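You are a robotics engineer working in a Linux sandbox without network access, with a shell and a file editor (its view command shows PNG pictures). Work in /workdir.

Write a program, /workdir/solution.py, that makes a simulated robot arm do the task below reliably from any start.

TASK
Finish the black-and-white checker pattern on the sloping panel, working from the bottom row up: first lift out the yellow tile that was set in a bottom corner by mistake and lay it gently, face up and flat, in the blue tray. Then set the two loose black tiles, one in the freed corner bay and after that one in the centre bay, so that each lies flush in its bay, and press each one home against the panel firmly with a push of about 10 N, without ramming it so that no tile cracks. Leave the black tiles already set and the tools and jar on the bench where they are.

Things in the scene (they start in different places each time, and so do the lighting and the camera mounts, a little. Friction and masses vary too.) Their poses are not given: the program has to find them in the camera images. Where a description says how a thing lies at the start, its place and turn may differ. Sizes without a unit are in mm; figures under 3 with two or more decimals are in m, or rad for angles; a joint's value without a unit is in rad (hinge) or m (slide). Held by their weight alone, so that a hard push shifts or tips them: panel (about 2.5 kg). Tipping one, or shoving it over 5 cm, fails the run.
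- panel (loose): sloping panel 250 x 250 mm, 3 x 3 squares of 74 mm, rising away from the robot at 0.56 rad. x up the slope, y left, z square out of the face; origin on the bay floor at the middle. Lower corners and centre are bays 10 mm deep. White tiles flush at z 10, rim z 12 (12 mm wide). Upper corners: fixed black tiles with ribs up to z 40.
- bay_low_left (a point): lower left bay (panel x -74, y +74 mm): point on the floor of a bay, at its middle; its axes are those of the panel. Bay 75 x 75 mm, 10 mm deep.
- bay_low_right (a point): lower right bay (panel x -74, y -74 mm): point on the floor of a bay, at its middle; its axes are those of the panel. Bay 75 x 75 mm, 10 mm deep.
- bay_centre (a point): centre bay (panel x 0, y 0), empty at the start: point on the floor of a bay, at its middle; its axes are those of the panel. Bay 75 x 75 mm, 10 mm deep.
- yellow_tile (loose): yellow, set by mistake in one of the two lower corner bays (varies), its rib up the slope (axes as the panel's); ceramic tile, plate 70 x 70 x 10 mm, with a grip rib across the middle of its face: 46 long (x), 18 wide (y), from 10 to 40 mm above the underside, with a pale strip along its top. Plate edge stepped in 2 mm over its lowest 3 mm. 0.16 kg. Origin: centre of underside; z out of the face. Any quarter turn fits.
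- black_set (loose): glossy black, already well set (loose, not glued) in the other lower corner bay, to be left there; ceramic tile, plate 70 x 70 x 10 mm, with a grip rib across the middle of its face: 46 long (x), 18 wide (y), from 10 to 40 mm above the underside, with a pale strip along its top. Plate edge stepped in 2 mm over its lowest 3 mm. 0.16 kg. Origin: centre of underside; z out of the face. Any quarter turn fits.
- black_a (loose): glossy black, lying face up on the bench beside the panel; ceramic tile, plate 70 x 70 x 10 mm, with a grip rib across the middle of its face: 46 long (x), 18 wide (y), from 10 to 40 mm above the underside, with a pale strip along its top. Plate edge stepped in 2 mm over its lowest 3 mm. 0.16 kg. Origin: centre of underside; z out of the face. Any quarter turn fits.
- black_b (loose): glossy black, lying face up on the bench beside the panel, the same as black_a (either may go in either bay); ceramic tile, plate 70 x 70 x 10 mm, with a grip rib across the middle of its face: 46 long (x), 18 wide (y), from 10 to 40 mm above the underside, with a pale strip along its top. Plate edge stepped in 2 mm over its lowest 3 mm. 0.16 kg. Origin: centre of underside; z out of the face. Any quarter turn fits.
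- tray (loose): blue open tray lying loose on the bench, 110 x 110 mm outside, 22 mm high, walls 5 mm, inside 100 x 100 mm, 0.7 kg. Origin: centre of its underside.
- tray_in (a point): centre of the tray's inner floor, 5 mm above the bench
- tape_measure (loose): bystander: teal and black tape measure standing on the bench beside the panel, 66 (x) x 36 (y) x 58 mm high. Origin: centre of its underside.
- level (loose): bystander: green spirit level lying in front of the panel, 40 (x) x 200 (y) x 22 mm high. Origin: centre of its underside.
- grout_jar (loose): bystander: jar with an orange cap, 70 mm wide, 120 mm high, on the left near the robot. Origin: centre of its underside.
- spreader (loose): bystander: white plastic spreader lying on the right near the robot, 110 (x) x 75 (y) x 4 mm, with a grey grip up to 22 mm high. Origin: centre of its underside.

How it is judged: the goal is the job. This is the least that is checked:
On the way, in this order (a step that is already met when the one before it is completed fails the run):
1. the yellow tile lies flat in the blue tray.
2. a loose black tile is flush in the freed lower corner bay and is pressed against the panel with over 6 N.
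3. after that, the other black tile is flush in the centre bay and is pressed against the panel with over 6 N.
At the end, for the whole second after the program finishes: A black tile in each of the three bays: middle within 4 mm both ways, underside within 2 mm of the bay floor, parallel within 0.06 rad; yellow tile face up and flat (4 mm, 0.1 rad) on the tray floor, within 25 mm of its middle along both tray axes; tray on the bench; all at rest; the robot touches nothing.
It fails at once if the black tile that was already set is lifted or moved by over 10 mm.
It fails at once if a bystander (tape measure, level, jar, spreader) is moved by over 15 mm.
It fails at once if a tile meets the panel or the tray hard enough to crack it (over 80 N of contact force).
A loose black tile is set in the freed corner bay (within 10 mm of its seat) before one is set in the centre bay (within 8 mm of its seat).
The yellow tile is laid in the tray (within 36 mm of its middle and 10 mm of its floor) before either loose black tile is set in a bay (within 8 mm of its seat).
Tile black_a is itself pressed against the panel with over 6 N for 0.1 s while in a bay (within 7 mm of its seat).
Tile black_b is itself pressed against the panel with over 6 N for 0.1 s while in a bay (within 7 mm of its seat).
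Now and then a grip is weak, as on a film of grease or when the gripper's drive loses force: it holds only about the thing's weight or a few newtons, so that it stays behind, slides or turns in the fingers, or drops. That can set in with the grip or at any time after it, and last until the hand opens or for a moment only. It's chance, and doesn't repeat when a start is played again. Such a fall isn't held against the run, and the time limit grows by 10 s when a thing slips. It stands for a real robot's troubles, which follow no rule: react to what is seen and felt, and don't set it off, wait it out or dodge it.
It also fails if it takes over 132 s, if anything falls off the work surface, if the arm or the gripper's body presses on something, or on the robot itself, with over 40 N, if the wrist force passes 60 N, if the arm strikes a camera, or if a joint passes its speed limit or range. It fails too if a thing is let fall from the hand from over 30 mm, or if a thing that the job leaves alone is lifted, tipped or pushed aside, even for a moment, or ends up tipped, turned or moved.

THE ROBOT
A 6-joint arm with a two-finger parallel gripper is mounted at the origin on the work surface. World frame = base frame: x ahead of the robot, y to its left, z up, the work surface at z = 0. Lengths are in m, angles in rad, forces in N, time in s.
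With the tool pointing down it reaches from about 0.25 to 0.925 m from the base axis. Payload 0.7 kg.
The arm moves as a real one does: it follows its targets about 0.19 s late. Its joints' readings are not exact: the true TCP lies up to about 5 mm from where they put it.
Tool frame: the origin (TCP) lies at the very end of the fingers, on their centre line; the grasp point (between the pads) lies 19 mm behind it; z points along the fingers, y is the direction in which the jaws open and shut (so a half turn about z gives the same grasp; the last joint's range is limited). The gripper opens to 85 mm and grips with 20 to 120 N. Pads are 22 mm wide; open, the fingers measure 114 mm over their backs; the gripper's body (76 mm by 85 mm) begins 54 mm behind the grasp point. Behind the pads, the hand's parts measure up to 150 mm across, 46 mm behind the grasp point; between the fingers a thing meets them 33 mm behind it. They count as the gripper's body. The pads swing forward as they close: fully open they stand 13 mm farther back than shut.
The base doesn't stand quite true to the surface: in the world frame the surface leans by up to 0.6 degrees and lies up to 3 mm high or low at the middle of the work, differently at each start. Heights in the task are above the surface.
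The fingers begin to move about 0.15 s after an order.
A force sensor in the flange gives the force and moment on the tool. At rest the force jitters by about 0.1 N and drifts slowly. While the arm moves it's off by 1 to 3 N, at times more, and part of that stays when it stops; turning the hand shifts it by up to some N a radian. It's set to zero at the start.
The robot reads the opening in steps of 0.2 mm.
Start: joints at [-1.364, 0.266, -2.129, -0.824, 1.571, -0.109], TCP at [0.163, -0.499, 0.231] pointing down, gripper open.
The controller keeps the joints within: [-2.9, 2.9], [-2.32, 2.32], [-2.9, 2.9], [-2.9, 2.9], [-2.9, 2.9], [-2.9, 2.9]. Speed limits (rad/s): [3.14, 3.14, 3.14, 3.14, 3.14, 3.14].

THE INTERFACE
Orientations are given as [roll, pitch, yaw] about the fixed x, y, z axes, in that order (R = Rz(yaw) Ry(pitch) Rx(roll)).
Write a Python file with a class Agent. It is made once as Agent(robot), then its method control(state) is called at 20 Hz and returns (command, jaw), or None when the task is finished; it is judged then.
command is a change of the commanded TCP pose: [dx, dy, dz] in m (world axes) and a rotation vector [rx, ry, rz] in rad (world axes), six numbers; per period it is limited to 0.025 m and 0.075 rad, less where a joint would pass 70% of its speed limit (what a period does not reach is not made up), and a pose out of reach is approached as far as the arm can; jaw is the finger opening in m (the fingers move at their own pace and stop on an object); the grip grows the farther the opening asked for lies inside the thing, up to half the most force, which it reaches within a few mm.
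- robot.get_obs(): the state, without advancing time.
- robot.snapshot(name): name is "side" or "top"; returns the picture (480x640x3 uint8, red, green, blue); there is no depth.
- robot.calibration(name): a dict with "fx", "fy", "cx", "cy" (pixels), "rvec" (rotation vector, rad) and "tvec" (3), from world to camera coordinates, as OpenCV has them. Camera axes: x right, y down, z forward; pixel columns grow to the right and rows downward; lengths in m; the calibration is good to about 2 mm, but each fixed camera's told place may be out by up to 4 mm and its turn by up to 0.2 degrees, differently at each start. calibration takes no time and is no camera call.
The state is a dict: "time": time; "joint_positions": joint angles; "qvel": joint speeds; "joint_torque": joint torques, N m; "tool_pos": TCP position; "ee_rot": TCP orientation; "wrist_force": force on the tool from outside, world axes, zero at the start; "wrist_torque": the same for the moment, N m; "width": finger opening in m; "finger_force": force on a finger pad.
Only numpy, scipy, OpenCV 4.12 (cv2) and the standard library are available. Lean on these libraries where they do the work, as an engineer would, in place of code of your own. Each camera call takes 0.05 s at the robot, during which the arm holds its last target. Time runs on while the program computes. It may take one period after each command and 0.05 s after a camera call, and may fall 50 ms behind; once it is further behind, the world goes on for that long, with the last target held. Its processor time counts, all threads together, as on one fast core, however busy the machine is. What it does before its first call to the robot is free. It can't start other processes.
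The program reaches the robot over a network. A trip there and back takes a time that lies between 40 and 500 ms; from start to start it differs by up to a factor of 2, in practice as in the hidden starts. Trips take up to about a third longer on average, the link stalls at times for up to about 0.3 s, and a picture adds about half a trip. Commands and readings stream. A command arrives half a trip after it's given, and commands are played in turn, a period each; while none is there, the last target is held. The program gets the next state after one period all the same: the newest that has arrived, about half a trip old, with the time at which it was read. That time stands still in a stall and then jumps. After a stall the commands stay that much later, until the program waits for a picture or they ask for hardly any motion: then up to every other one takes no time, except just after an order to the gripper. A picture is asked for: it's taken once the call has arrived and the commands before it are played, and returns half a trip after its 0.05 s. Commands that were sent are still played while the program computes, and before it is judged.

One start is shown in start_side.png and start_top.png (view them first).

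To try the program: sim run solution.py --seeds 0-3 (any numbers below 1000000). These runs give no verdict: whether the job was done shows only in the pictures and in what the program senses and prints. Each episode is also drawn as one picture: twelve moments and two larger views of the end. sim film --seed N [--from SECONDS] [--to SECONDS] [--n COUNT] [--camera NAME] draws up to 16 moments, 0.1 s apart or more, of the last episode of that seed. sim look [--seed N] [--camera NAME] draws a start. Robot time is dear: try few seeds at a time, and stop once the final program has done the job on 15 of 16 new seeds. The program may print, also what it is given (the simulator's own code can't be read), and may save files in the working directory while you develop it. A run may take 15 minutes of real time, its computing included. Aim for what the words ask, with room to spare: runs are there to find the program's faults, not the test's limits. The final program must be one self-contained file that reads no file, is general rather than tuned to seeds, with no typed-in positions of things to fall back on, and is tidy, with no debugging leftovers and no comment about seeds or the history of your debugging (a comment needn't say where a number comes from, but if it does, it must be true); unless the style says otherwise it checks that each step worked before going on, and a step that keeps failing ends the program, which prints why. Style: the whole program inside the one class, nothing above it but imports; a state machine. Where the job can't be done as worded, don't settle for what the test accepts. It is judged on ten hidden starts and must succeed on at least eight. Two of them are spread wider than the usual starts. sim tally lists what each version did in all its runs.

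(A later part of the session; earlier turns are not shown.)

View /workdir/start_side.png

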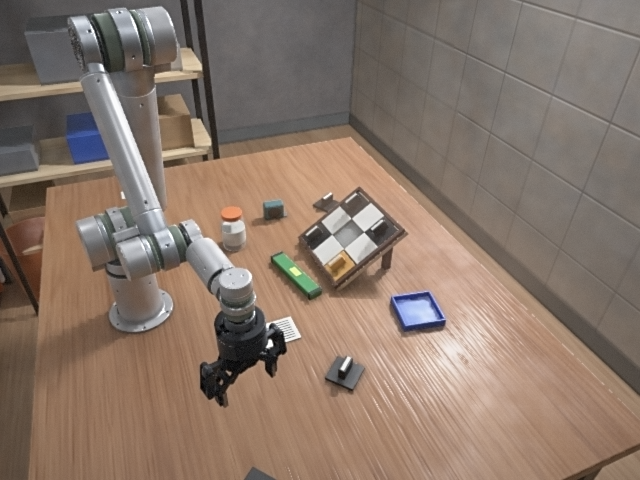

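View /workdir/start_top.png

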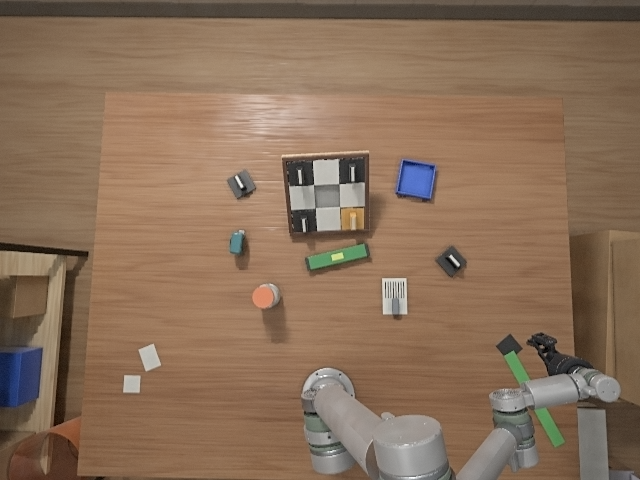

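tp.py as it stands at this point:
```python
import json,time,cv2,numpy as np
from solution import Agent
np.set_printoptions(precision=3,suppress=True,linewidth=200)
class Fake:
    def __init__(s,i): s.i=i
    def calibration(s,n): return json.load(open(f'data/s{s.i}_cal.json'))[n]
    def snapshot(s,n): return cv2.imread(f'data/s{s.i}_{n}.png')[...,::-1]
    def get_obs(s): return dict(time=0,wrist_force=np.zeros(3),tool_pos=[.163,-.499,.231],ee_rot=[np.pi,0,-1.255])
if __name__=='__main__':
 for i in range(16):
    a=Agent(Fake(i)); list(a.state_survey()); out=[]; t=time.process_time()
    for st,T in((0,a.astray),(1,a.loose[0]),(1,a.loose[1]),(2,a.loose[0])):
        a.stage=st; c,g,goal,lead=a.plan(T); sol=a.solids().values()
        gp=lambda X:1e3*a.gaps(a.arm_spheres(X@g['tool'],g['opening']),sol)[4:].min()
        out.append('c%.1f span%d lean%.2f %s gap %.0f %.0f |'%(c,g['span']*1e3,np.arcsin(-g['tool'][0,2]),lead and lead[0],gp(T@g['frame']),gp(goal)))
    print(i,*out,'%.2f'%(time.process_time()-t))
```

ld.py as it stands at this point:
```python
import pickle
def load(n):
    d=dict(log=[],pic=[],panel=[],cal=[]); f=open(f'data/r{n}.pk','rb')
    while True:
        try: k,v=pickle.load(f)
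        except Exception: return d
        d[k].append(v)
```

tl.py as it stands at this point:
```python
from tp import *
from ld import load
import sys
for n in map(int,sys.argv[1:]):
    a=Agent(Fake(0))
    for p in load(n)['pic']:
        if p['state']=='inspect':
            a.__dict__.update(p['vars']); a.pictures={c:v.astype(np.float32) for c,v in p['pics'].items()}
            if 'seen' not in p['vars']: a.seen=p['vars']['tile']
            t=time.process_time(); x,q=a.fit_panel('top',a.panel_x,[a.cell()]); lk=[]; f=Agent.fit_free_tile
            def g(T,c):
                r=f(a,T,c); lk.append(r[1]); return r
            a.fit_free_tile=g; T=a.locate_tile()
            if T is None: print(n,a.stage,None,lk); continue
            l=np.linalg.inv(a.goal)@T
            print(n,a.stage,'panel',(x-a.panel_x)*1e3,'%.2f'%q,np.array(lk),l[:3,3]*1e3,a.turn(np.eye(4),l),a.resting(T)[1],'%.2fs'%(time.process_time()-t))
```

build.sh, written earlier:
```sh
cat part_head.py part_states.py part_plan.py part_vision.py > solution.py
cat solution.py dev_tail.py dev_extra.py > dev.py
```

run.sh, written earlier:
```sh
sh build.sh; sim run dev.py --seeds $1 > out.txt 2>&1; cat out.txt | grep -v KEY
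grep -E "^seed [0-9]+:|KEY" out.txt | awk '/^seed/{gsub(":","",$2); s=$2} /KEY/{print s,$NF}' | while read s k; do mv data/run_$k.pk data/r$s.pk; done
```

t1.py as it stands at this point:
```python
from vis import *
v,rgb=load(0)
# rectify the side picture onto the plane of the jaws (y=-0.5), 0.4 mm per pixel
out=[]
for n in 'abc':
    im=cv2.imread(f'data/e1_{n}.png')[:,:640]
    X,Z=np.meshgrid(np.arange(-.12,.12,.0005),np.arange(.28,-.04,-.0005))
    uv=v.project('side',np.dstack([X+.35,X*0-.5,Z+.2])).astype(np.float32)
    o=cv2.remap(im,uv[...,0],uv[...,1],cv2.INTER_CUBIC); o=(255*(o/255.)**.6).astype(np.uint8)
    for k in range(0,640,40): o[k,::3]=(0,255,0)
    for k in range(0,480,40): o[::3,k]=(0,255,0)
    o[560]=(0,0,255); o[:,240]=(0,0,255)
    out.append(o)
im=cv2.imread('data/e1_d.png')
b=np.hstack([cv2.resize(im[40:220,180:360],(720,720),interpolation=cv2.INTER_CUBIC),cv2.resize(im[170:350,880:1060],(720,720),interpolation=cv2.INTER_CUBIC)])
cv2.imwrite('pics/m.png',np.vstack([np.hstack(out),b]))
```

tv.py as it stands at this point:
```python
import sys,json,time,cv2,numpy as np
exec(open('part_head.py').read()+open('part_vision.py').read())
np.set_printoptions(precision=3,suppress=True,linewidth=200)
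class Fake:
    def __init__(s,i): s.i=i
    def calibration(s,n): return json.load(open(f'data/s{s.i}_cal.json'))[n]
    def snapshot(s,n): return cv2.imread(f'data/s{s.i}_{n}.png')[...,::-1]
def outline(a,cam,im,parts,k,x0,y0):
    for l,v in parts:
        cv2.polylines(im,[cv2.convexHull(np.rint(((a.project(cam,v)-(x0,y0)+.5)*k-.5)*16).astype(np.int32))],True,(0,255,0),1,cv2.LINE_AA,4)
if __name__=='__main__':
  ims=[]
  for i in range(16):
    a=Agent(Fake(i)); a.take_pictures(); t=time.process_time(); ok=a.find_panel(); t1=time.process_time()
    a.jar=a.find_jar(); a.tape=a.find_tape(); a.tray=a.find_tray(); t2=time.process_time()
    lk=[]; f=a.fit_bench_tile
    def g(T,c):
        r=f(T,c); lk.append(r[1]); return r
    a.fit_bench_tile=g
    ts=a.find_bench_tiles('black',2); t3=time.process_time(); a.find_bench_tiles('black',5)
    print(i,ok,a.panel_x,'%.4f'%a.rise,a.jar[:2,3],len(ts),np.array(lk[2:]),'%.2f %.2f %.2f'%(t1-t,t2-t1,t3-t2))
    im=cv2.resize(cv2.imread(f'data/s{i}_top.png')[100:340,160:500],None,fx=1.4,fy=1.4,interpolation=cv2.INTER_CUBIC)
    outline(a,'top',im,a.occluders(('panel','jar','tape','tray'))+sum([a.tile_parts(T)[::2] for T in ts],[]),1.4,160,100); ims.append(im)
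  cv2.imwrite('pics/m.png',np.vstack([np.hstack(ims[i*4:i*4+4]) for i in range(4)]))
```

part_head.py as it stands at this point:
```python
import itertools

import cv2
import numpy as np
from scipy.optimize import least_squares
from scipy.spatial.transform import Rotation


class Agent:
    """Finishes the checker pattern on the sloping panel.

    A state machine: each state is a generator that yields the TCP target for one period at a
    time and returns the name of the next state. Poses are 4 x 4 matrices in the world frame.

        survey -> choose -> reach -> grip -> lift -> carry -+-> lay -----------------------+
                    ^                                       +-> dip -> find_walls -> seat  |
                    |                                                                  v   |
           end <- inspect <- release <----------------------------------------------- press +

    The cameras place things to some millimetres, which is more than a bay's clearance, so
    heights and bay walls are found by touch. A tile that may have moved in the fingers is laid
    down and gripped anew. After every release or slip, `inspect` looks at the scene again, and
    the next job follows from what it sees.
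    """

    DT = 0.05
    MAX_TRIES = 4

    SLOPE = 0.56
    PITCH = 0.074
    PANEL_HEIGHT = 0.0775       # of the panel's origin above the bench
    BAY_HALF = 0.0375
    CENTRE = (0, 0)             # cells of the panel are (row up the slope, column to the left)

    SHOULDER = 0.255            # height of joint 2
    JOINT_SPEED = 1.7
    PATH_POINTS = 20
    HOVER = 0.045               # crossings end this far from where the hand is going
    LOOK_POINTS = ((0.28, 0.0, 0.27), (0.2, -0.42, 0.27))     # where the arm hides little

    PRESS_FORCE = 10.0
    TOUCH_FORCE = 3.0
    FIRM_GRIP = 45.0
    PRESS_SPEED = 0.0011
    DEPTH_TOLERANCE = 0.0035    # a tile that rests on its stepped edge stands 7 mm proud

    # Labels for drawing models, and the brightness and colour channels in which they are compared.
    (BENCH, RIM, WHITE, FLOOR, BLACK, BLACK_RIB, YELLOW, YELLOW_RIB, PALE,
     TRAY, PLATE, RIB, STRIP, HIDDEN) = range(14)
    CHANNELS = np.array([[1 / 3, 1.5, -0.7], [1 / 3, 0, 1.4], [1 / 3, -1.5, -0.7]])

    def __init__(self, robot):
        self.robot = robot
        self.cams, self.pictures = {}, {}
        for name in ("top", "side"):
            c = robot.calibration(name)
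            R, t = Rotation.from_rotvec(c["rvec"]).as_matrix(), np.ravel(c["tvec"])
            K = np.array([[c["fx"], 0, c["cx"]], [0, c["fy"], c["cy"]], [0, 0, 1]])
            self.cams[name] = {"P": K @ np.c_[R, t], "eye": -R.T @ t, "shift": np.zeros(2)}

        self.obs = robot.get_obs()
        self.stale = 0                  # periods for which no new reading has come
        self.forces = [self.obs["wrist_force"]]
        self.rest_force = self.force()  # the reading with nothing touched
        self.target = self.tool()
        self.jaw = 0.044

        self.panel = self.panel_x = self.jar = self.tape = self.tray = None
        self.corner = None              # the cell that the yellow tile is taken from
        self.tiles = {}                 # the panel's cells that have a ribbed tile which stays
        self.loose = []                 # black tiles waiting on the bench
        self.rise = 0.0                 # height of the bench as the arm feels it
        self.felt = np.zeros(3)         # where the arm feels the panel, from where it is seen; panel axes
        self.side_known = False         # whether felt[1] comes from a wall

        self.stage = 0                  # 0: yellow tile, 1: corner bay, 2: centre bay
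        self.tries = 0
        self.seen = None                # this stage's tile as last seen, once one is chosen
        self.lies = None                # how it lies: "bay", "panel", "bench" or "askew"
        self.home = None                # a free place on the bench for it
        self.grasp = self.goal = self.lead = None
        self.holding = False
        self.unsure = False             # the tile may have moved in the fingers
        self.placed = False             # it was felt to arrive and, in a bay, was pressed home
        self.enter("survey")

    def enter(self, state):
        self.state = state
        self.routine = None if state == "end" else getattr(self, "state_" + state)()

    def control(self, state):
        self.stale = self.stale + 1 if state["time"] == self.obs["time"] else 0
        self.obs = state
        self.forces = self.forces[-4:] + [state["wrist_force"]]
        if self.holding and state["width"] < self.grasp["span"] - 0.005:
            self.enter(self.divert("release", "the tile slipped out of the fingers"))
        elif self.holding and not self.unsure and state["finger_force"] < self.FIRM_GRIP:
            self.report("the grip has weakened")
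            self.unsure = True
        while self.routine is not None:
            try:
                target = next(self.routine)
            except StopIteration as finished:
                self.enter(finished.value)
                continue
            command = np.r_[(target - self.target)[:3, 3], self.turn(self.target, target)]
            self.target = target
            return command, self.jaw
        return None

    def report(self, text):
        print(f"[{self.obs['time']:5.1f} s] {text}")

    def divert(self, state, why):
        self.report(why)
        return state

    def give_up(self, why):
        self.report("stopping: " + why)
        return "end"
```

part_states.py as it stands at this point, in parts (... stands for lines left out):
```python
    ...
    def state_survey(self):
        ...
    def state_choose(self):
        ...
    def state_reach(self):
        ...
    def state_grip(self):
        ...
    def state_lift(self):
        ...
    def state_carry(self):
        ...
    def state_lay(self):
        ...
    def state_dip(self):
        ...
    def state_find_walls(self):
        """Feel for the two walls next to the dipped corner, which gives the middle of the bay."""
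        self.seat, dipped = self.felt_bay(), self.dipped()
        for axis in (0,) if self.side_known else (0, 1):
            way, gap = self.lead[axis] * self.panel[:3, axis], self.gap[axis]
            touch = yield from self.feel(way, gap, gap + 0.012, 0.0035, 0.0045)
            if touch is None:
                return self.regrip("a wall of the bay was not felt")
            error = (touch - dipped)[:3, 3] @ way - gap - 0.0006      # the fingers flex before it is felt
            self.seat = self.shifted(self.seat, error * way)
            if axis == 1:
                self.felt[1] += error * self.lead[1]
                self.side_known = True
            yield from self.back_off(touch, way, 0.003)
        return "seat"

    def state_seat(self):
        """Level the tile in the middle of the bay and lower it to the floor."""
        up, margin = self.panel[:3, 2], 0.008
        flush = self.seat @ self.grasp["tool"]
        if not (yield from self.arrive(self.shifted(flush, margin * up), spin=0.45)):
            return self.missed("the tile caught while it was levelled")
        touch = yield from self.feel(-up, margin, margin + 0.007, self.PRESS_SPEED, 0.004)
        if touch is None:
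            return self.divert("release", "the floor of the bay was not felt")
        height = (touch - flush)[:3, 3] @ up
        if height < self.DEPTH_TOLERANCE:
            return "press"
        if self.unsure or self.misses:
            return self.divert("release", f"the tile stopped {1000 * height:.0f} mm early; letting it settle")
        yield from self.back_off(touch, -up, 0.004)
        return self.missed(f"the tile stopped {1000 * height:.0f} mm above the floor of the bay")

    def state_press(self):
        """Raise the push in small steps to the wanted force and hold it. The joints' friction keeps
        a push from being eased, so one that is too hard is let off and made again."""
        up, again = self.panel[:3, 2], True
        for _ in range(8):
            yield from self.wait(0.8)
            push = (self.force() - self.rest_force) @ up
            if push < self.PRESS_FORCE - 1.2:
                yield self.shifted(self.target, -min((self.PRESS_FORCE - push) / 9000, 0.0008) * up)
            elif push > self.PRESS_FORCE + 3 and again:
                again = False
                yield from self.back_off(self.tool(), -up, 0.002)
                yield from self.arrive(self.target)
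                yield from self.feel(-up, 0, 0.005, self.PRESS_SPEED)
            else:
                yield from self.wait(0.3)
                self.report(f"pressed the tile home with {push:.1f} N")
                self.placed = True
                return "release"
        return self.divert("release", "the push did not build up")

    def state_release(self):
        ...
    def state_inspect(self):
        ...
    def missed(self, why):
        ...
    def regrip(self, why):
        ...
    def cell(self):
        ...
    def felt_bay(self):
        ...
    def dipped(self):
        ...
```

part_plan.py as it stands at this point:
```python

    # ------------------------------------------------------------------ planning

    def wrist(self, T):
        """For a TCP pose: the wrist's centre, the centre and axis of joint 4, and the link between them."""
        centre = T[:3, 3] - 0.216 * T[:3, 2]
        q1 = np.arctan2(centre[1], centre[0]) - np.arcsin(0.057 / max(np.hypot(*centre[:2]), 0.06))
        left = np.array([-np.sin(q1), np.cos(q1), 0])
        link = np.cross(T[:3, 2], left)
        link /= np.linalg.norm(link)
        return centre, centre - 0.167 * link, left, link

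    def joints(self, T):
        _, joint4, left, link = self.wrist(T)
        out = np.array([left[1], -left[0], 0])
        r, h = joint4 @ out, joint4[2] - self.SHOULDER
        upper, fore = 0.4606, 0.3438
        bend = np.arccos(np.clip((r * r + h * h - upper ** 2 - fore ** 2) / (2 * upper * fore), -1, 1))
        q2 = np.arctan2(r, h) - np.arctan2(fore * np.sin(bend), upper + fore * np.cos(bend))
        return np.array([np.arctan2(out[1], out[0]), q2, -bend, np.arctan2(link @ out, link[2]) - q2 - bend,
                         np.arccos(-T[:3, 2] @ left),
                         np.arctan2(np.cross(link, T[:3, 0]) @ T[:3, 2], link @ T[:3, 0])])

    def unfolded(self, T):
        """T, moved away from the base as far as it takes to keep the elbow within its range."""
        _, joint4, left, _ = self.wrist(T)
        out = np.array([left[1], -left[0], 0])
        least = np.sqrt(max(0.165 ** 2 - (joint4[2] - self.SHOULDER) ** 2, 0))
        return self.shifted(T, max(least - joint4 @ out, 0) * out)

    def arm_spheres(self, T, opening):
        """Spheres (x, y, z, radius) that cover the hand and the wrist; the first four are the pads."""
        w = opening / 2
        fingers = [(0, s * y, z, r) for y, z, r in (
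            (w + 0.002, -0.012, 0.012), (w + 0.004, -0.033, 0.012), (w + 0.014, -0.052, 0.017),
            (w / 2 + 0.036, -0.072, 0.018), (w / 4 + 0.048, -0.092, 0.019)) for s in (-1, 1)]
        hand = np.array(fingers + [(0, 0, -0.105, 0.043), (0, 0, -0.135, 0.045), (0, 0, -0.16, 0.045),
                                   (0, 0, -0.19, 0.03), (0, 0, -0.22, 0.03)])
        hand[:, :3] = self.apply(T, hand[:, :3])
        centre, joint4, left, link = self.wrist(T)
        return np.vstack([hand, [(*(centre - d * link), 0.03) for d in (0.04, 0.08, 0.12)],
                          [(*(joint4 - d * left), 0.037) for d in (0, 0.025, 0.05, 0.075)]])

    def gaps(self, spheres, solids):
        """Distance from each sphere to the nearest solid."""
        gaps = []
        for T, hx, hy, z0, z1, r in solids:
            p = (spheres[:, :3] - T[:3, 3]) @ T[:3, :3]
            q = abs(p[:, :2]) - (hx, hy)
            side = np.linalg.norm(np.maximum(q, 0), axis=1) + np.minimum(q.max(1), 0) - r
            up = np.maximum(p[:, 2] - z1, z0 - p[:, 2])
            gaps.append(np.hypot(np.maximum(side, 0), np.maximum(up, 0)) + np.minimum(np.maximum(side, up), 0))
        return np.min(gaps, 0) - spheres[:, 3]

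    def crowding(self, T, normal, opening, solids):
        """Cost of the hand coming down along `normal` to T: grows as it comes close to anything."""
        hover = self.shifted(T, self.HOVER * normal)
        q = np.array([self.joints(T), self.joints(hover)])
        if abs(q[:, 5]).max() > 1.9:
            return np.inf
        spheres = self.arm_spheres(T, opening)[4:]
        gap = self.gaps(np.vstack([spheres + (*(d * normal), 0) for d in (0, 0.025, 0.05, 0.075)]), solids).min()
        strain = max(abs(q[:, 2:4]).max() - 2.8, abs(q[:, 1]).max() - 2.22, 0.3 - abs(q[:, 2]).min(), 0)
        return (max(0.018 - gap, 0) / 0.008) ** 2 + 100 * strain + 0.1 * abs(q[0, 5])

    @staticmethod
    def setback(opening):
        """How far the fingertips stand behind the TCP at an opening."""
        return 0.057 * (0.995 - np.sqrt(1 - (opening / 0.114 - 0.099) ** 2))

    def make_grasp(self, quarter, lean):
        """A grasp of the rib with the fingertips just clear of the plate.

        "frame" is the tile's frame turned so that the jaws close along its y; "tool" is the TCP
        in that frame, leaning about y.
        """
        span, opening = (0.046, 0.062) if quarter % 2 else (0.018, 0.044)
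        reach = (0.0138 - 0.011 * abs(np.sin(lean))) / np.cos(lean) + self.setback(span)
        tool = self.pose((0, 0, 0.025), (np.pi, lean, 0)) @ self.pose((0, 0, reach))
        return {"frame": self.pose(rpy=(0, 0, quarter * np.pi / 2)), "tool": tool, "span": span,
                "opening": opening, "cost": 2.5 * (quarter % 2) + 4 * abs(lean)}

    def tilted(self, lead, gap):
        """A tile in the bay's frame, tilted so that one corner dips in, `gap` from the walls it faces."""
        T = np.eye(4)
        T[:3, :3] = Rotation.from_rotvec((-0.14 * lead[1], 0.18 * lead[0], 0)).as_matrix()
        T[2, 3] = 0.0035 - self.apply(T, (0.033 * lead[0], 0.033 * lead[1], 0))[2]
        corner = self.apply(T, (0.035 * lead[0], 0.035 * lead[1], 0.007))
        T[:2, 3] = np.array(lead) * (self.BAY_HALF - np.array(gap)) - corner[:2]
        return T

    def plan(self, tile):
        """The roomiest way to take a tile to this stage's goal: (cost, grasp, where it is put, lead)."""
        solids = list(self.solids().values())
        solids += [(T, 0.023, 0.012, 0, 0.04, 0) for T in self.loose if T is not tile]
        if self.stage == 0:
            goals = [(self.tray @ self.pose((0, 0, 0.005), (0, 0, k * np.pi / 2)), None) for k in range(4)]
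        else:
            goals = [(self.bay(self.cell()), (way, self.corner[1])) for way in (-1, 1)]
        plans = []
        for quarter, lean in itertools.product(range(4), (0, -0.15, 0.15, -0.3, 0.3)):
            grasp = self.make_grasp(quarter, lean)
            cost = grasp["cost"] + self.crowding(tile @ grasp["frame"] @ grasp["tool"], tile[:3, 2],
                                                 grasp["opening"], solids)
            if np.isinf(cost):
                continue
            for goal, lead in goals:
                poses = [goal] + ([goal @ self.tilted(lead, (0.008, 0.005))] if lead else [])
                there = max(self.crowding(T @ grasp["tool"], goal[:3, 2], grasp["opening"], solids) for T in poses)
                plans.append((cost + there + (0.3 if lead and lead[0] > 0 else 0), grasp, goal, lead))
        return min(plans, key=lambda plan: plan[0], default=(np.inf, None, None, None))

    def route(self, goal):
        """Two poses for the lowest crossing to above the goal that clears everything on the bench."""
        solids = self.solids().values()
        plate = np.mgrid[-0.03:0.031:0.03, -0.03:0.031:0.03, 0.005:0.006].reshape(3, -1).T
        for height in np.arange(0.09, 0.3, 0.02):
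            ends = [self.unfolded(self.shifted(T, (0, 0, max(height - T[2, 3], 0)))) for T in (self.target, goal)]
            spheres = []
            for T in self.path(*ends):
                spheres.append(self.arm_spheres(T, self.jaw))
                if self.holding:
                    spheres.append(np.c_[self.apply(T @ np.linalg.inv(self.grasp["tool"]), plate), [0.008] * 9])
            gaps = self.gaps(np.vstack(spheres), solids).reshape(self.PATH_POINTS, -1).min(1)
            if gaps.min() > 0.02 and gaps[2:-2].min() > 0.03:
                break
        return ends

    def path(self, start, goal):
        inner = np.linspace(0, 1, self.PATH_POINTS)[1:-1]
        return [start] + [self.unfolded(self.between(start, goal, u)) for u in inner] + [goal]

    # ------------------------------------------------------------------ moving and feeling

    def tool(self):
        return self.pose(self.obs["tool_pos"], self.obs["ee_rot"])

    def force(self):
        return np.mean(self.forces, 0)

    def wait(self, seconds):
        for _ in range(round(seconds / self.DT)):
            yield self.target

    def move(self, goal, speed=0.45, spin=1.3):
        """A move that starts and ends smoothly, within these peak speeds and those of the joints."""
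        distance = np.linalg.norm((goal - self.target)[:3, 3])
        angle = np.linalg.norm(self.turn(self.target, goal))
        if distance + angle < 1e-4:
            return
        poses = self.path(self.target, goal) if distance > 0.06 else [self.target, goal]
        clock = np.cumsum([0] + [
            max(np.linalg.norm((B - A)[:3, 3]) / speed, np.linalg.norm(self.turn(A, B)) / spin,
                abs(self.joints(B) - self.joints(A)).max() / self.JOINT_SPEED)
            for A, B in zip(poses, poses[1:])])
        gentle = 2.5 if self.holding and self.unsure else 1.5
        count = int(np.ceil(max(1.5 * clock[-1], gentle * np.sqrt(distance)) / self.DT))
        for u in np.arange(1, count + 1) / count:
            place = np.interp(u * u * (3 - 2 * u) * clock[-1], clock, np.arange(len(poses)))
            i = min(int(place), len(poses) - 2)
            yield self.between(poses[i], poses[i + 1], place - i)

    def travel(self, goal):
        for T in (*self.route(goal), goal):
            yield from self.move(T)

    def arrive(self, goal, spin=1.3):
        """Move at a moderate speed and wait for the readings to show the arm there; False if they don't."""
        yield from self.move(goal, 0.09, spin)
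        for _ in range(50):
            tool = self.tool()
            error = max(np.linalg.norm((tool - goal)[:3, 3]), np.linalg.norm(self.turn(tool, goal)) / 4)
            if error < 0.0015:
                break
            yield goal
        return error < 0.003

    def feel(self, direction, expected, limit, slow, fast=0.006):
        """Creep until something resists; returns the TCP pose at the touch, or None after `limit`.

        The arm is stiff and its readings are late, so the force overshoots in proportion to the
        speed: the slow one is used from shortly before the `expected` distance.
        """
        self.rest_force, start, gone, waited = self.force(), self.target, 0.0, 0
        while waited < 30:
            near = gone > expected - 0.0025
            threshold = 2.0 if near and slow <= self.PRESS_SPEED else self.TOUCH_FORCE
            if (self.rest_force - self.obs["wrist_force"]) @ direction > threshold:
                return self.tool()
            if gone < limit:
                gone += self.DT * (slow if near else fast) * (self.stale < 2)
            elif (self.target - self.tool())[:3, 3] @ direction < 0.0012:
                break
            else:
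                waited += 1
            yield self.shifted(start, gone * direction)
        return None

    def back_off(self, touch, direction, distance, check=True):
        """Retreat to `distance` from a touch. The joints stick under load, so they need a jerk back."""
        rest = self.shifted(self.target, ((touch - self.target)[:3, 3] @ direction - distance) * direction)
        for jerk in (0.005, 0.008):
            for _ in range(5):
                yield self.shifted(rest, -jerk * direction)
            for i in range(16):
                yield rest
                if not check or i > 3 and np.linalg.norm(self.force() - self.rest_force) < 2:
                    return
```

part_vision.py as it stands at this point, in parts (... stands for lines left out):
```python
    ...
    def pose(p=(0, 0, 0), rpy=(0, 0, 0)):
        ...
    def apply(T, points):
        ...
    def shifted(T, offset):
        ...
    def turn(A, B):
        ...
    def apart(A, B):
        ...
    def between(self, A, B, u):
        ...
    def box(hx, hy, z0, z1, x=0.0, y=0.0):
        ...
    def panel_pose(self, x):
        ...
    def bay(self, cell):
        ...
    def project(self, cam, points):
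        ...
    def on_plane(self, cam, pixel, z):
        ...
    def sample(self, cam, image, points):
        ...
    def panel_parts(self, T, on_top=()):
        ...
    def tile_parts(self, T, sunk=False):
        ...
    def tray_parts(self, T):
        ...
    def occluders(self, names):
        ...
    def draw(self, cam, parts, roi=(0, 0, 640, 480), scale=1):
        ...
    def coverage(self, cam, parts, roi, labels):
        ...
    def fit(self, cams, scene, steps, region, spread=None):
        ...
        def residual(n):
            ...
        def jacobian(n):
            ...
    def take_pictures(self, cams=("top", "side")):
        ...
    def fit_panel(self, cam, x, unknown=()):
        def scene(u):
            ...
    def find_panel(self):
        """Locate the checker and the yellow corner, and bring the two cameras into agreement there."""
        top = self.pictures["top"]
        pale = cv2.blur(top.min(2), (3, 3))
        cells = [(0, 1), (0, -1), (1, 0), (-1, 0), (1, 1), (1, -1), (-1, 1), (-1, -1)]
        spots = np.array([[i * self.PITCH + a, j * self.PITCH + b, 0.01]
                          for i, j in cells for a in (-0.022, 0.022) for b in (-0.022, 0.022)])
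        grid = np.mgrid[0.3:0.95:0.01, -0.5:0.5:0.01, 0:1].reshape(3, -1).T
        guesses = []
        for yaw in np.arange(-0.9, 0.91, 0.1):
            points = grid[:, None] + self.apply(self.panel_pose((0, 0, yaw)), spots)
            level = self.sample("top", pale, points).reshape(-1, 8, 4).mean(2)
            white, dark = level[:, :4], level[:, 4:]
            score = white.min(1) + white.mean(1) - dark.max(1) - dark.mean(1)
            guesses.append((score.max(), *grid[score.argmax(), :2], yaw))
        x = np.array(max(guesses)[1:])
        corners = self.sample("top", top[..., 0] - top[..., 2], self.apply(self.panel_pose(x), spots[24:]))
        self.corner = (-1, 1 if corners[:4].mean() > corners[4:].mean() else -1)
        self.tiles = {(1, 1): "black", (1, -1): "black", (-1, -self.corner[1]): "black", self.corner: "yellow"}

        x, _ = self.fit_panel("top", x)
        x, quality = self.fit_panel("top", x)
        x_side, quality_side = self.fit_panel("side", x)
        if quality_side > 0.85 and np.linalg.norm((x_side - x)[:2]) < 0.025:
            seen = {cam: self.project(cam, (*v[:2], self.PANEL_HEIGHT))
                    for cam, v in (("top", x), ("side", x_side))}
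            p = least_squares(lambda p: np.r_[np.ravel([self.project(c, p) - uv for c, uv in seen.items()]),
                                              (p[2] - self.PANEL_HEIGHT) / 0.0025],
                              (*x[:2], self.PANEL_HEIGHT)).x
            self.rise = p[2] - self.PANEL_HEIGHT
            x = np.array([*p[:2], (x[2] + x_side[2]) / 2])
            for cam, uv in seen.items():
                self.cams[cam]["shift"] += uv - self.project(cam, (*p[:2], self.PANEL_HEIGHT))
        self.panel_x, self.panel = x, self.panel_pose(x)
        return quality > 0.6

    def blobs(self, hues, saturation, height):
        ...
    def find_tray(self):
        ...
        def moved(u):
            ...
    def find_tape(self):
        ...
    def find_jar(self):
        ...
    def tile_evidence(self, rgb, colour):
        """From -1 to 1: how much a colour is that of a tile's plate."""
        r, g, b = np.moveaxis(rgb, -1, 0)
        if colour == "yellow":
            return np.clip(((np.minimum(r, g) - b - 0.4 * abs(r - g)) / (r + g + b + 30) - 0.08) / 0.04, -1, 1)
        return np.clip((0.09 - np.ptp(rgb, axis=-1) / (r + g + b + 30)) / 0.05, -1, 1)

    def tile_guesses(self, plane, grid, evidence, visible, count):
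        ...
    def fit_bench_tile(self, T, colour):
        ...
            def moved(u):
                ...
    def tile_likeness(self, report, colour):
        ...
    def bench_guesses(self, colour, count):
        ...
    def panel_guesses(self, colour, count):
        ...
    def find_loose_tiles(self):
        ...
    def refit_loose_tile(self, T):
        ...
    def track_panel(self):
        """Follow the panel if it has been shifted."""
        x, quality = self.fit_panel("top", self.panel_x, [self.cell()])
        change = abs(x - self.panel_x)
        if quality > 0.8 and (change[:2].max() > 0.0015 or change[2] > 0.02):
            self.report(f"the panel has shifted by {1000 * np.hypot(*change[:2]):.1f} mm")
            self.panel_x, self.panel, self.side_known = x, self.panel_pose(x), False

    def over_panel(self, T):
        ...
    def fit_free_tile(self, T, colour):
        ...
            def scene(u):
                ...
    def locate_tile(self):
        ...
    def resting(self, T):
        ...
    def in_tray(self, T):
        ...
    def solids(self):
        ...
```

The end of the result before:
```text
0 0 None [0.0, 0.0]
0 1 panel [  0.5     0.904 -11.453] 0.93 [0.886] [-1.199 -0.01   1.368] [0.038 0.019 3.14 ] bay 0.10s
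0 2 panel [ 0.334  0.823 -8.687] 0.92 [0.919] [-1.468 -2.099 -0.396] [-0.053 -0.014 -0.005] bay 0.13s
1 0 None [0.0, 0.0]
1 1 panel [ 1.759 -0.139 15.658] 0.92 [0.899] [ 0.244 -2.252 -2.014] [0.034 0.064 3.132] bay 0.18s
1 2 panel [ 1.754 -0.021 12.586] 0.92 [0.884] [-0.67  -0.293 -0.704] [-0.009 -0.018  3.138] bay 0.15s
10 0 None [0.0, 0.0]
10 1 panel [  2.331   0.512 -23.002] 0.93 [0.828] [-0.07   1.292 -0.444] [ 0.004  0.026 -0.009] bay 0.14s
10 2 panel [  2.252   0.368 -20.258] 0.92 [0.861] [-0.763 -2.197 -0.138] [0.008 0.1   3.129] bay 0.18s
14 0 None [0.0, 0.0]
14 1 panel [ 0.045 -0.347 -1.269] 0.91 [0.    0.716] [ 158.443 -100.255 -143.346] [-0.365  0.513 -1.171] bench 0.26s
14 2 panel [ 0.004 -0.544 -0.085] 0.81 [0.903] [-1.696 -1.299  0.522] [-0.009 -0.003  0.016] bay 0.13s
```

```bash
cd /workdir; cat > t2.py <<'E'
from tp import *
from ld import load
ims=[]
for n in (0,1,10,14):
    a=Agent(Fake(0)); P=load(n)['pic']
    for p in P:
        if p['state']=='inspect':
            a.__dict__.update(p['vars']); a.pictures={c:v.astype(np.float32) for c,v in p['pics'].items()}
            print(n,a.stage,[(a.fit_panel(c,a.panel_x,[a.cell()])[0]-a.panel_x)*1e3 for c in('top','side')])
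            if a.stage==0:
                def tl(r,c): print('   ',r['explained'],r['colour']); return 0
                a.tile_likeness=tl; T,_=a.fit_free_tile(a.goal,'yellow'); print('   ',(np.linalg.inv(a.goal)@T)[:3,3]*1e3)
                for c in('top','side'):
                    u,v=a.project(c,a.goal[:3,3]).astype(int); ims.append(cv2.resize(p['pics'][c][v-35:v+35,u-35:u+35,::-1],(350,350),interpolation=cv2.INTER_CUBIC))
                a.pictures={c:v.astype(np.float32) for c,v in P[0]['pics'].items()}
                print(n,'start',[(a.fit_panel(c,a.panel_x,[a.cell()])[0]-a.panel_x)*1e3 for c in('top','side')])
cv2.imwrite('pics/m.png',np.vstack([np.hstack(ims[::2]),np.hstack(ims[1::2])]))
E
python3 t2.py | sed 's/np.uint8//g;s/array//g;s/, dtype=float32//g'
```

View /workdir/pics/m.png

```text
0 0 [([ 0.559, -0.003, -7.231]), ([ 0.13 , -0.026,  0.075])]
    0.8931462164598052 {(0): ([148.185, 110.371,  83.72 ]), (9): ([45.562, 51.329, 85.316]), (10): ([154.68 , 124.062,  90.849]), (11): ([127.692,  96.87 ,  59.867]), (12): ([176.016, 157.642, 138.838])}
    [ 1.777 -4.659  1.17 ]
0 start [([ 0.259,  0.077, -5.03 ]), ([ 0.001, -0.002,  0.014])]
0 1 [([  0.5  ,   0.904, -11.453]), ([ 0.231,  0.764, -4.77 ])]
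0 2 [([ 0.334,  0.823, -8.687]), ([ 0.36 ,  1.005, -5.363])]
1 0 [([0.3  , 0.019, 3.791]), ([0.003, 0.001, 0.07 ])]
    0.8913620819908893 {(0): ([751.481, 651.592, 600.931]), (9): ([ 64.901,  79.724, 133.902]), (10): ([184.577, 147.619, 105.889]), (11): ([154.412, 120.701,  80.982]), (12): ([225.309, 201.529, 175.12 ])}
    [-3.023 -0.157 -0.017]
1 start [([0.134, 0.007, 2.702]), ([-0.001,  0.003,  0.063])]
1 1 [([ 1.759, -0.139, 15.658]), ([ 1.498, -0.285, 16.879])]
1 2 [([ 1.754, -0.021, 12.586]), ([ 1.401, -0.405, 10.9  ])]
10 0 [([ 0.521,  0.058, -8.058]), ([ 0.662,  0.234, -2.303])]
    0.9005228601757056 {(0): ([340.74 , 243.04 , 152.521]), (9): ([ 55.183,  65.416, 108.301]), (10): ([174.434, 139.505, 100.764]), (11): ([161.895, 125.563,  80.802]), (12): ([211.239, 187.225, 160.382])}
    [-0.863 -0.995  0.054]
10 start [([ 0.137,  0.113, -5.868]), ([ 0.364,  0.341, -0.99 ])]
10 1 [([  2.331,   0.512, -23.002]), ([  2.587,   0.802, -17.474])]
10 2 [([  2.252,   0.368, -20.258]), ([  2.551,   0.82 , -17.576])]
14 0 [([ 0.033, -0.231, -0.762]), ([ 0.181, -0.103,  4.52 ])]
    0.9095610975439246 {(0): ([476.566, 390.109, 293.705]), (9): ([ 72.993,  83.282, 129.353]), (10): ([196.013, 159.053, 120.98 ]), (11): ([175.892, 133.204,  79.846]), (12): ([246.021, 221.365, 194.252])}
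    [0.624 1.06  0.316]
14 start [([-0.003, -0.225, -1.799]), ([0.139, 0.006, 4.82 ])]
14 1 [([ 0.045, -0.347, -1.269]), ([ 0.188, -0.095,  4.631])]
14 2 [([ 0.004, -0.544, -0.085]), ([-0.235, -0.974,  6.944])]
```

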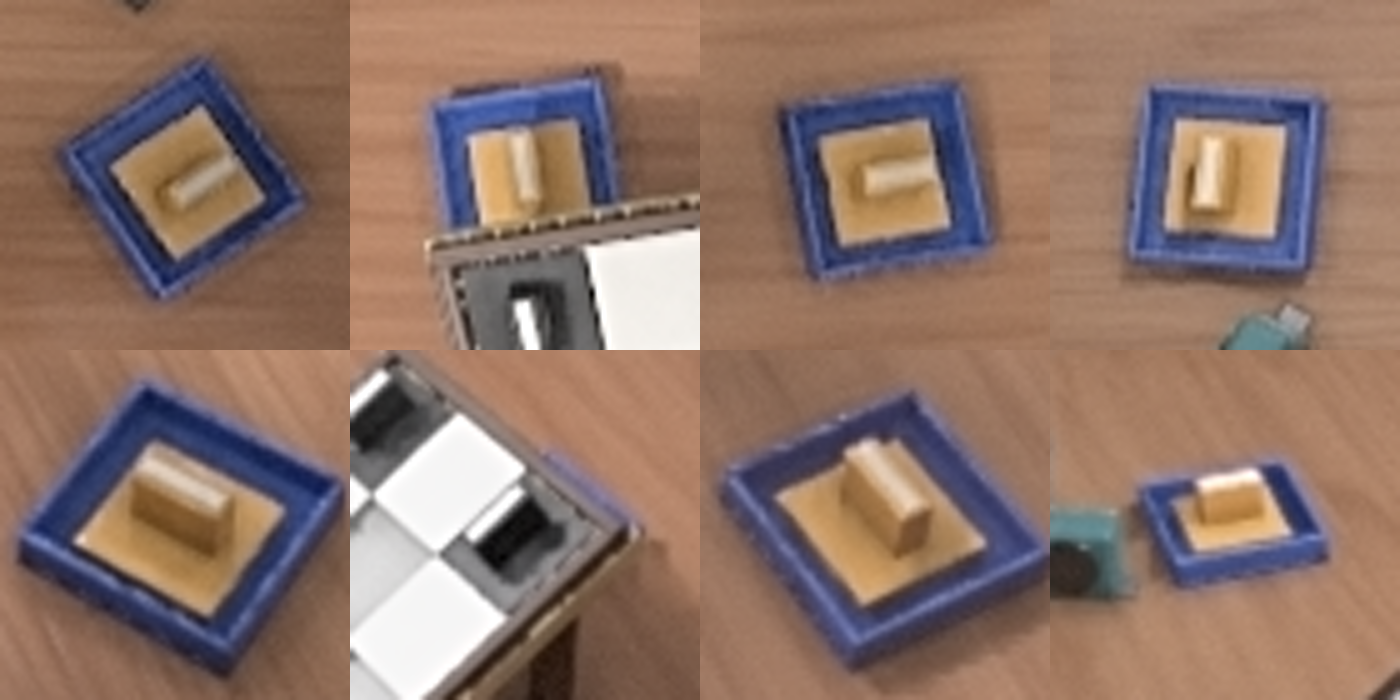

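```bash
cd /workdir; python3 - <<'E'
from ld import load
from tp import *
np.set_printoptions(precision=1,suppress=True,linewidth=220)
for n in(0,1,10,14):
    d=load(n); L=d['log']; R=d['panel'][0][:3,:3]
    for i in range(1,len(L)):
        dd=(L[i][2]-L[i-1][2])[:3,3]@R
        if L[i][0]=='find_walls' and abs(dd[:2]).max()>.007:
            ax=abs(dd).argmax(); w=-np.sign(dd[ax])*R[:,ax]
            print(n,'axis',ax,-np.sign(dd[ax])); idx=range(i-8,i+16,2)
            print('  pos',np.array([(L[j][1]['tool_pos']-L[i][1]['tool_pos'])@w*1e3 for j in idx]))
            print('  F  ',np.array([-(L[j][1]['wrist_force']-L[i][4])@w for j in idx]))
np.set_printoptions(precision=2)
for i in range(16):
    a=Agent(Fake(i)); a.take_pictures(); a.find_panel(); top=a.pictures['top']
    y=np.median(top[cv2.erode(np.uint8(a.draw('top',a.panel_parts(a.panel))==a.YELLOW),np.ones((3,3)))>0],0)
    w=top[a.draw('top',[(1,a.box(.35,.5,0,0,.5))]+a.occluders('panel'))==1]; hw=(w[:,1]-w[:,2])/(w[:,0]-w[:,2]+1e-3)
    print(i,y,'%.2f'%((y[1]-y[2])/(y[0]-y[2])),np.median(w,0),np.percentile(hw,[10,50,90]))
E
sim tally
```

```text
0 axis 0 -1.0
  pos [-0.8 -0.6 -0.3 -0.1  0.   0.   0.1  0.2  0.3  0.5  0.5  0.4]
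  F   [0.2 0.3 0.6 1.6 3.1 3.6 4.3 6.7 7.  7.8 7.7 5.1]
0 axis 1 1.0
  pos [-0.6 -0.4 -0.3 -0.1  0.   0.1  0.3  0.6  0.9  1.1  1.3 -1.2]
  F   [-0.2 -0.2  0.1  1.8  3.1  5.1  5.3  5.3  6.   6.   2.5 -0.4]
0 axis 0 -1.0
  pos [-0.7 -0.4 -0.3 -0.3  0.   0.1  0.2  0.3  0.3  0.4  0.5  0.5]
  F   [0.2 0.6 0.7 0.7 3.4 4.4 5.7 6.6 6.6 8.2 8.9 9.9]
1 axis 0 1.0
  pos [-0.6 -0.3 -0.2 -0.1  0.   0.1  0.3  0.6  1.1  2.   1.2 -0.5]
  F   [ 0.   0.7  1.4  2.   3.2  4.4  5.2  5.5  5.7  4.5 -0.4 -0.3]
1 axis 1 -1.0
  pos [-0.7 -0.4 -0.2 -0.1  0.   0.1  0.2  0.2  0.6  0.6 -0.6 -2.4]
  F   [0.4 0.5 1.4 2.3 3.7 5.  6.5 7.1 7.  4.6 0.5 0.1]
1 axis 0 1.0
  pos [-0.5 -0.3 -0.2 -0.1  0.   0.1  0.1  0.2  0.2  0.4  0.2 -1.1]
  F   [ 0.4  0.1  1.1  2.1  3.3  4.3  5.5  6.1  6.8  7.9  0.1 -0. ]
10 axis 0 1.0
  pos [-0.6 -0.3 -0.2 -0.2  0.   0.1  0.2  0.7  1.1  1.6  1.8  1. ]
  F   [ 0.3  0.5  0.8  1.3  3.1  4.1  4.3  4.9  5.2  4.8  5.6 -0.5]
10 axis 1 1.0
  pos [-0.7 -0.4 -0.3 -0.1  0.   0.1  0.2  0.4  0.7  1.   1.1 -0.1]
  F   [ 0.6  0.8  0.8  2.   3.3  4.7  6.1  5.8  6.2  6.2  5.6 -0.1]
10 axis 0 -1.0
  pos [-0.6 -0.3 -0.2 -0.2  0.   0.1  0.2  0.3  0.5  0.6  0.6 -0.3]
  F   [ 0.9  1.1  1.5  2.   3.2  4.1  5.1  5.9  7.1  7.6 10.5  1.8]
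14 axis 0 -1.0
  pos [-0.7 -0.4 -0.3 -0.1  0.   0.1  0.2  0.3  0.4  0.2 -0.3 -0.3]
  F   [0.3 0.  0.9 2.3 3.6 4.8 6.3 7.7 8.4 7.1 1.8 1.8]
14 axis 1 -1.0
  pos [-1.  -0.5 -0.2 -0.1  0.   0.1  0.1  0.2  0.3  0.3 -0.7 -1.4]
  F   [-0.7 -0.5  0.9  1.8  3.7  5.2  6.2  6.9  6.6  4.7 -0.8 -0.5]
0 [217.  173.5 116. ] 0.57 [158. 118.  93.] [0.37 0.39 0.4 ]
1 [236. 185. 121.] 0.56 [177. 132. 106.] [0.35 0.37 0.38]
2 [192. 147.  90.] 0.56 [157. 117.  89.] [0.4  0.42 0.43]
3 [192. 150.  94.] 0.57 [162. 128. 104.] [0.38 0.41 0.42]
4 [197.5 158.5 112. ] 0.54 [173. 132. 106.] [0.37 0.38 0.4 ]
5 [220. 170. 107.] 0.56 [167. 129. 104.] [0.37 0.4  0.41]
6 [203.  169.5 137. ] 0.49 [165. 126.  96.] [0.42 0.43 0.45]
7 [206. 160. 104.] 0.55 [174. 134. 111.] [0.34 0.37 0.38]
8 [234. 182. 123.] 0.53 [163. 124.  99.] [0.37 0.39 0.41]
9 [203. 159.  97.] 0.58 [162. 126. 100.] [0.38 0.42 0.43]
10 [227.  181.5 124.5] 0.56 [177. 134. 107.] [0.37 0.39 0.4 ]
11 [223.  176.  117.5] 0.55 [173. 130.  99.] [0.41 0.42 0.44]
12 [208. 160. 100.] 0.56 [172. 129. 102.] [0.36 0.39 0.4 ]
13 [203.  158.  101.5] 0.56 [167. 129. 105.] [0.35 0.39 0.41]
14 [192. 149.  92.] 0.57 [164. 128. 106.] [0.35 0.39 0.4 ]
15 [190. 147.  98.] 0.53 [169. 131. 106.] [0.37 0.39 0.41]
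version 1, cap.py: 12 runs, on seeds 0-11; peak wrist force 0 N, highest fall 0 mm, largest shift of a thing to be left alone 0 mm
version 2, cap.py: 16 runs, on seeds 0-15; peak wrist force 0 N, highest fall 0 mm, largest shift of a thing to be left alone 0 mm
version 3, exp1.py: 1 runs, on seeds 0; peak wrist force 57 N, highest fall 0 mm, largest shift of a thing to be left alone 0 mm
version 4, dev.py: 2 runs, on seeds 0,7; peak wrist force 62 N, highest fall 1 mm, largest shift of a thing to be left alone 2 mm
version 5, dev.py: 4 runs, on seeds 0-1,10,14; peak wrist force 16 N, highest fall 0 mm, largest shift of a thing to be left alone 2 mm
The program as it stands hasn't run.
```

```bash
cd /workdir; python3 - <<'E'
def sub(f,*pairs):
    s=open(f).read()
    for a,b in pairs:
        assert a in s,(f,a); s=s.replace(a,b)
    open(f,'w').write(s)
sub('part_head.py',("        self.side_known = False         # whether felt[1] comes from a wall\n",""),
 ("    TOUCH_FORCE = 3.0\n","    TOUCH_FORCE = 3.0\n    LIGHT_TOUCH = 2.0\n"),
 ("        self.grasp = self.goal = self.lead = None\n","""        self.grasp = self.goal = None
        self.picked = self.spot = None  # where it is taken from, and laid down, as the arm feels them
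        self.lead = self.gap = None     # the corner that enters the bay first, and its distance from the walls
        self.seat = None                # the bay as found from its walls
        self.misses = 0
"""))
s=open('part_states.py').read()
a=s.index("        for axis in (0,) if"); b=s.index('        return "seat"')
s=s[:a]+'''        for axis in (0, 1):
            way, gap = self.lead[axis] * self.panel[:3, axis], self.gap[axis]
            for _ in range(3):
                left = gap - (self.target - dipped)[:3, 3] @ way
                touch = yield from self.feel(way, left, left + 0.012, 0.003, 0.004, self.LIGHT_TOUCH)
                if touch is None:
                    return self.regrip("a wall of the bay was not felt")
                deepest, peak = yield from self.back_off(touch, way, 0.003)
                if peak > self.LIGHT_TOUCH + 1:
                    break
            # The deepest point allows for the panel giving way; half a millimetre of it is flex.
            error = deepest - dipped[:3, 3] @ way - gap - 0.0005
            self.seat = self.shifted(self.seat, error * way)
        self.felt[1] += error * self.lead[1]
'''+s[b:]
open('part_states.py','w').write(s)
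sub('part_states.py',("        self.side_known = False\n",""),
 ("self.PRESS_SPEED, 0.004)","self.PRESS_SPEED, 0.004, self.LIGHT_TOUCH)"),
 ("0.005, self.PRESS_SPEED)","0.005, self.PRESS_SPEED, threshold=self.LIGHT_TOUCH)"))
sub('part_plan.py',("limit, slow, fast=0.006):","limit, slow, fast=0.006, threshold=TOUCH_FORCE):"),
 ('''            near = gone > expected - 0.0025
            threshold = 2.0 if near and slow <= self.PRESS_SPEED else self.TOUCH_FORCE
''',''),("(slow if near else fast)","(slow if gone > expected - 0.0025 else fast)"),
 ("(0.3 if lead and lead[0] > 0 else 0)","(0.7 if lead and lead[0] > 0 else 0)"))
s=open('part_plan.py').read()
s=s[:s.index("    def back_off")]+'''    def back_off(self, touch, direction, distance, check=True):
        """Retreat to `distance` from a touch; the joints stick under load, so they need a jerk back.

        With `check`, waits until the force is gone. Returns how far along `direction` the TCP
        got and the largest force that it met.
        """
        rest = self.shifted(self.target, ((touch - self.target)[:3, 3] @ direction - distance) * direction)
        deepest, peak = touch[:3, 3] @ direction, 0.0
        for jerk in (0.005, 0.008):
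            for i in range(22):
                yield self.shifted(rest, -jerk * direction) if i < 5 else rest
                deepest = max(deepest, self.obs["tool_pos"] @ direction)
                peak = max(peak, (self.rest_force - self.obs["wrist_force"]) @ direction)
                free = i > 8 and np.linalg.norm(self.force() - self.rest_force) < 2
                if free or i == 5 and not check:
                    return deepest, peak
        return deepest, peak

'''
open('part_plan.py','w').write(s)
sub('part_vision.py',("            return np.clip(((np.minimum(r, g) - b - 0.4 * abs(r - g)) / (r + g + b + 30) - 0.08) / 0.04, -1, 1)",
'''            hue, strength = (g - b) / np.maximum(r - b, 1), (r - b) / (r + g + b + 30)
            return np.clip(np.minimum((0.14 - abs(hue - 0.61)) / 0.05, (strength - 0.07) / 0.03), -1, 1)'''),
 ("self.panel_x, self.panel, self.side_known = x, self.panel_pose(x), False","self.panel_x, self.panel = x, self.panel_pose(x)"))
E
sh build.sh; python3 tl.py 0 1 10 14 | grep " 0 "; sh run.sh 2-5
```

```text
0 0 panel [ 0.559 -0.003 -7.231] 0.93 [0.893] [ 1.777 -4.659  1.17 ] [-0.055 -0.009  0.001] askew 0.54s
1 0 panel [0.3   0.019 3.791] 0.92 [0.891] [-3.023 -0.157 -0.017] [ 0.037  0.062 -0.014] askew 0.30s
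10 0 panel [ 0.521  0.058 -8.058] 0.93 [0.901] [-0.863 -0.995  0.054] [-0.012 -0.     0.001] askew 0.41s
14 0 panel [ 0.033 -0.231 -0.762] 0.91 [0.91] [0.624 1.06  0.316] [-0.033 -0.044 -0.024] askew 0.53s
seed 2: ran (95.0 s, 1.04 s of it while the program computed)
  peaks (forces smoothed over 0.04 s; joint_speed as a share of its limit): {'wrist_N': 18.81, 'joint_speed': 0.51}
  printed:
        survey@0
        choose@0 reach@2 lean-0.00 span18 None (-1.8) grip@8 lift@12 carry@13 lay@14 (+0.7) release@20 inspect@20 saw[-0.7  4.1 -0. ] tilt0.02
    [ 23.4 s] the yellow tile is in the tray
        choose@23 reach@24 lean-0.00 span18 (-1, -1) (+5.4) grip@32 lift@33 carry@33 dip@35 (-) find_walls@39 (+1.1) (-0.7) seat@47 seat[-1.1  0.7  2.7] (+0.3) press@53
    [ 54.0 s] pressed the tile home with 10.8 N
        release@54 inspect@55 saw[-2.1 -3.4 -0.6] tilt0.08
    [ 58.0 s] the corner tile is set
        choose@58 reach@58 lean-0.00 span18 (-1, -1) (+1.9) grip@65 lift@66 carry@66 dip@69 (-) find_walls@73 (+1.0) (+0.6) seat@82 seat[-1.   0.3  2.7] (-0.9) press@88
    [ 89.6 s] pressed the tile home with 8.8 N
        release@90 inspect@90 saw[ 0.2 -1.  -0.8] tilt0.04
    [ 93.4 s] the centre tile is set
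        end@93
seed 3: ran (106.09 s, 2.23 s of it while the program computed)
  peaks (forces smoothed over 0.04 s; joint_speed as a share of its limit): {'wrist_N': 18.75, 'joint_speed': 0.53}
  printed:
        survey@0
        choose@0 reach@2 lean-0.00 span18 None (+1.2) grip@8 lift@11
    [ 11.4 s] the grip has weakened
        carry@12 lay@15 (+0.8) release@24 inspect@25 saw[-0.2 -4.6 -1.9] tilt0.05
    [ 27.3 s] the yellow tile is in the tray
        choose@27 reach@28 lean-0.00 span18 (-1, -1) (+3.7) grip@34 lift@35
    [ 35.1 s] the grip has weakened
        carry@35
    [ 35.8 s] the tile slipped out of the fingers
        release@36 inspect@37 saw[-136.  -224.1   38. ] tilt0.61
    [ 39.1 s] the tile is not done; it lies: bench
        choose@39 reach@40 lean-0.00 span18 (-1, -1) (+1.9) grip@46 lift@47 carry@47 dip@49 (-) find_walls@53 (-2.2) (+1.2) seat@59 seat[ 2.3  3.9 -1.3] (+0.0) press@65
    [ 66.5 s] pressed the tile home with 9.8 N
        release@66 inspect@67 saw[-0.7 -1.2 -1.6] tilt0.01
    [ 70.4 s] the corner tile is set
        choose@70 reach@71 lean-0.00 span18 (-1, -1) (-2.9) grip@76 lift@77 carry@77 dip@80 (-) find_walls@84 (+7.1) (+0.1) seat@93 seat[-7.2  4.  -1.3] (-0.9) press@98
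    [100.9 s] pressed the tile home with 11.2 N
        release@101 inspect@102 saw[ 0.3 -1.  -0.6] tilt0.06
    [104.5 s] the centre tile is set
        end@104
seed 4: ran (86.58 s, 1.04 s of it while the program computed)
  peaks (forces smoothed over 0.04 s; joint_speed as a share of its limit): {'wrist_N': 11.62, 'joint_speed': 0.51}
  printed:
        survey@0
        choose@0 reach@1 lean-0.00 span18 None (-1.8) grip@8 lift@11 carry@12 lay@14 (-2.5) release@18 inspect@19 saw[-1.6 -4.3  1.1] tilt0.06
    [ 21.6 s] the yellow tile is in the tray
        choose@22 reach@22 lean-0.00 span18 (-1, 1) (-0.2) grip@27 lift@28 carry@28 dip@30 (-) find_walls@34 (-2.3) (-0.1) seat@40 seat[2.5 2.7 1.6] (+0.1) press@46
    [ 48.9 s] pressed the tile home with 10.6 N
        release@49 inspect@50 saw[-0.8  0.3  0.4] tilt0.01
    [ 52.5 s] the corner tile is set
        choose@52 reach@53 lean-0.00 span18 (-1, 1) (-0.3) grip@58 lift@59 carry@60 dip@62 (-) find_walls@65 (+1.3) (+1.0) seat@73 seat[-1.2  3.5  1.6] (+0.4) press@79
    [ 81.6 s] pressed the tile home with 11.4 N
        release@82 inspect@82 saw[-1.2 -0.6 -0.1] tilt0.02
    [ 85.0 s] the centre tile is set
        end@85
seed 5: ran (102.83 s, 1.45 s of it while the program computed)
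  peaks (forces smoothed over 0.04 s; joint_speed as a share of its limit): {'wrist_N': 19.02, 'joint_speed': 0.53}
  printed:
        survey@0
        choose@0 reach@2 lean0.30 span18 None (+0.6) grip@9 lift@12 carry@13 lay@15 (-1.4) release@20 inspect@21 saw[-2.5 -2.8  3.9] tilt0.04
    [ 23.8 s] the yellow tile is in the tray
        choose@24 reach@24 lean0.30 span18 (1, -1) (+6.1) grip@32 lift@33
    [ 32.9 s] the grip has weakened
        carry@33
    [ 33.5 s] the tile slipped out of the fingers
        release@34 inspect@34 saw[  46.8 -383.4  -78.7] tilt0.56
    [ 37.6 s] the tile is not done; it lies: bench
        choose@38 reach@38 lean0.30 span18 (1, -1) (+3.1) grip@45 lift@46 carry@46 dip@49 (-) find_walls@52 (-0.0) (-0.9) seat@59 seat[ 2.4  0.8 -0. ] (+0.8) press@66
    [ 66.9 s] pressed the tile home with 9.5 N
        release@67 inspect@68
    [ 70.7 s] the panel has shifted by 1.8 mm
        saw[-0.4 -1.8 -1.9] tilt0.04
    [ 70.7 s] the corner tile is set
        choose@71 reach@71 lean0.15 span18 (-1, -1) (-4.8) grip@76 lift@77 carry@77 dip@80 (-) find_walls@84 (+2.6) (+0.1) seat@92 seat[-2.6  0.9 -0. ] (-1.5) press@97
    [ 97.7 s] pressed the tile home with 9.0 N
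        release@98 inspect@99 saw[-0.5 -1.   1. ] tilt0.05
    [101.3 s] the centre tile is set
        end@101
seed 2 drawn, picture: /workdir/pics/film_39_2.png
seed 3 drawn, picture: /workdir/pics/film_39_3.png
seed 4 drawn, picture: /workdir/pics/film_39_4.png
seed 5 drawn, picture: /workdir/pics/film_39_5.png
4 run
```

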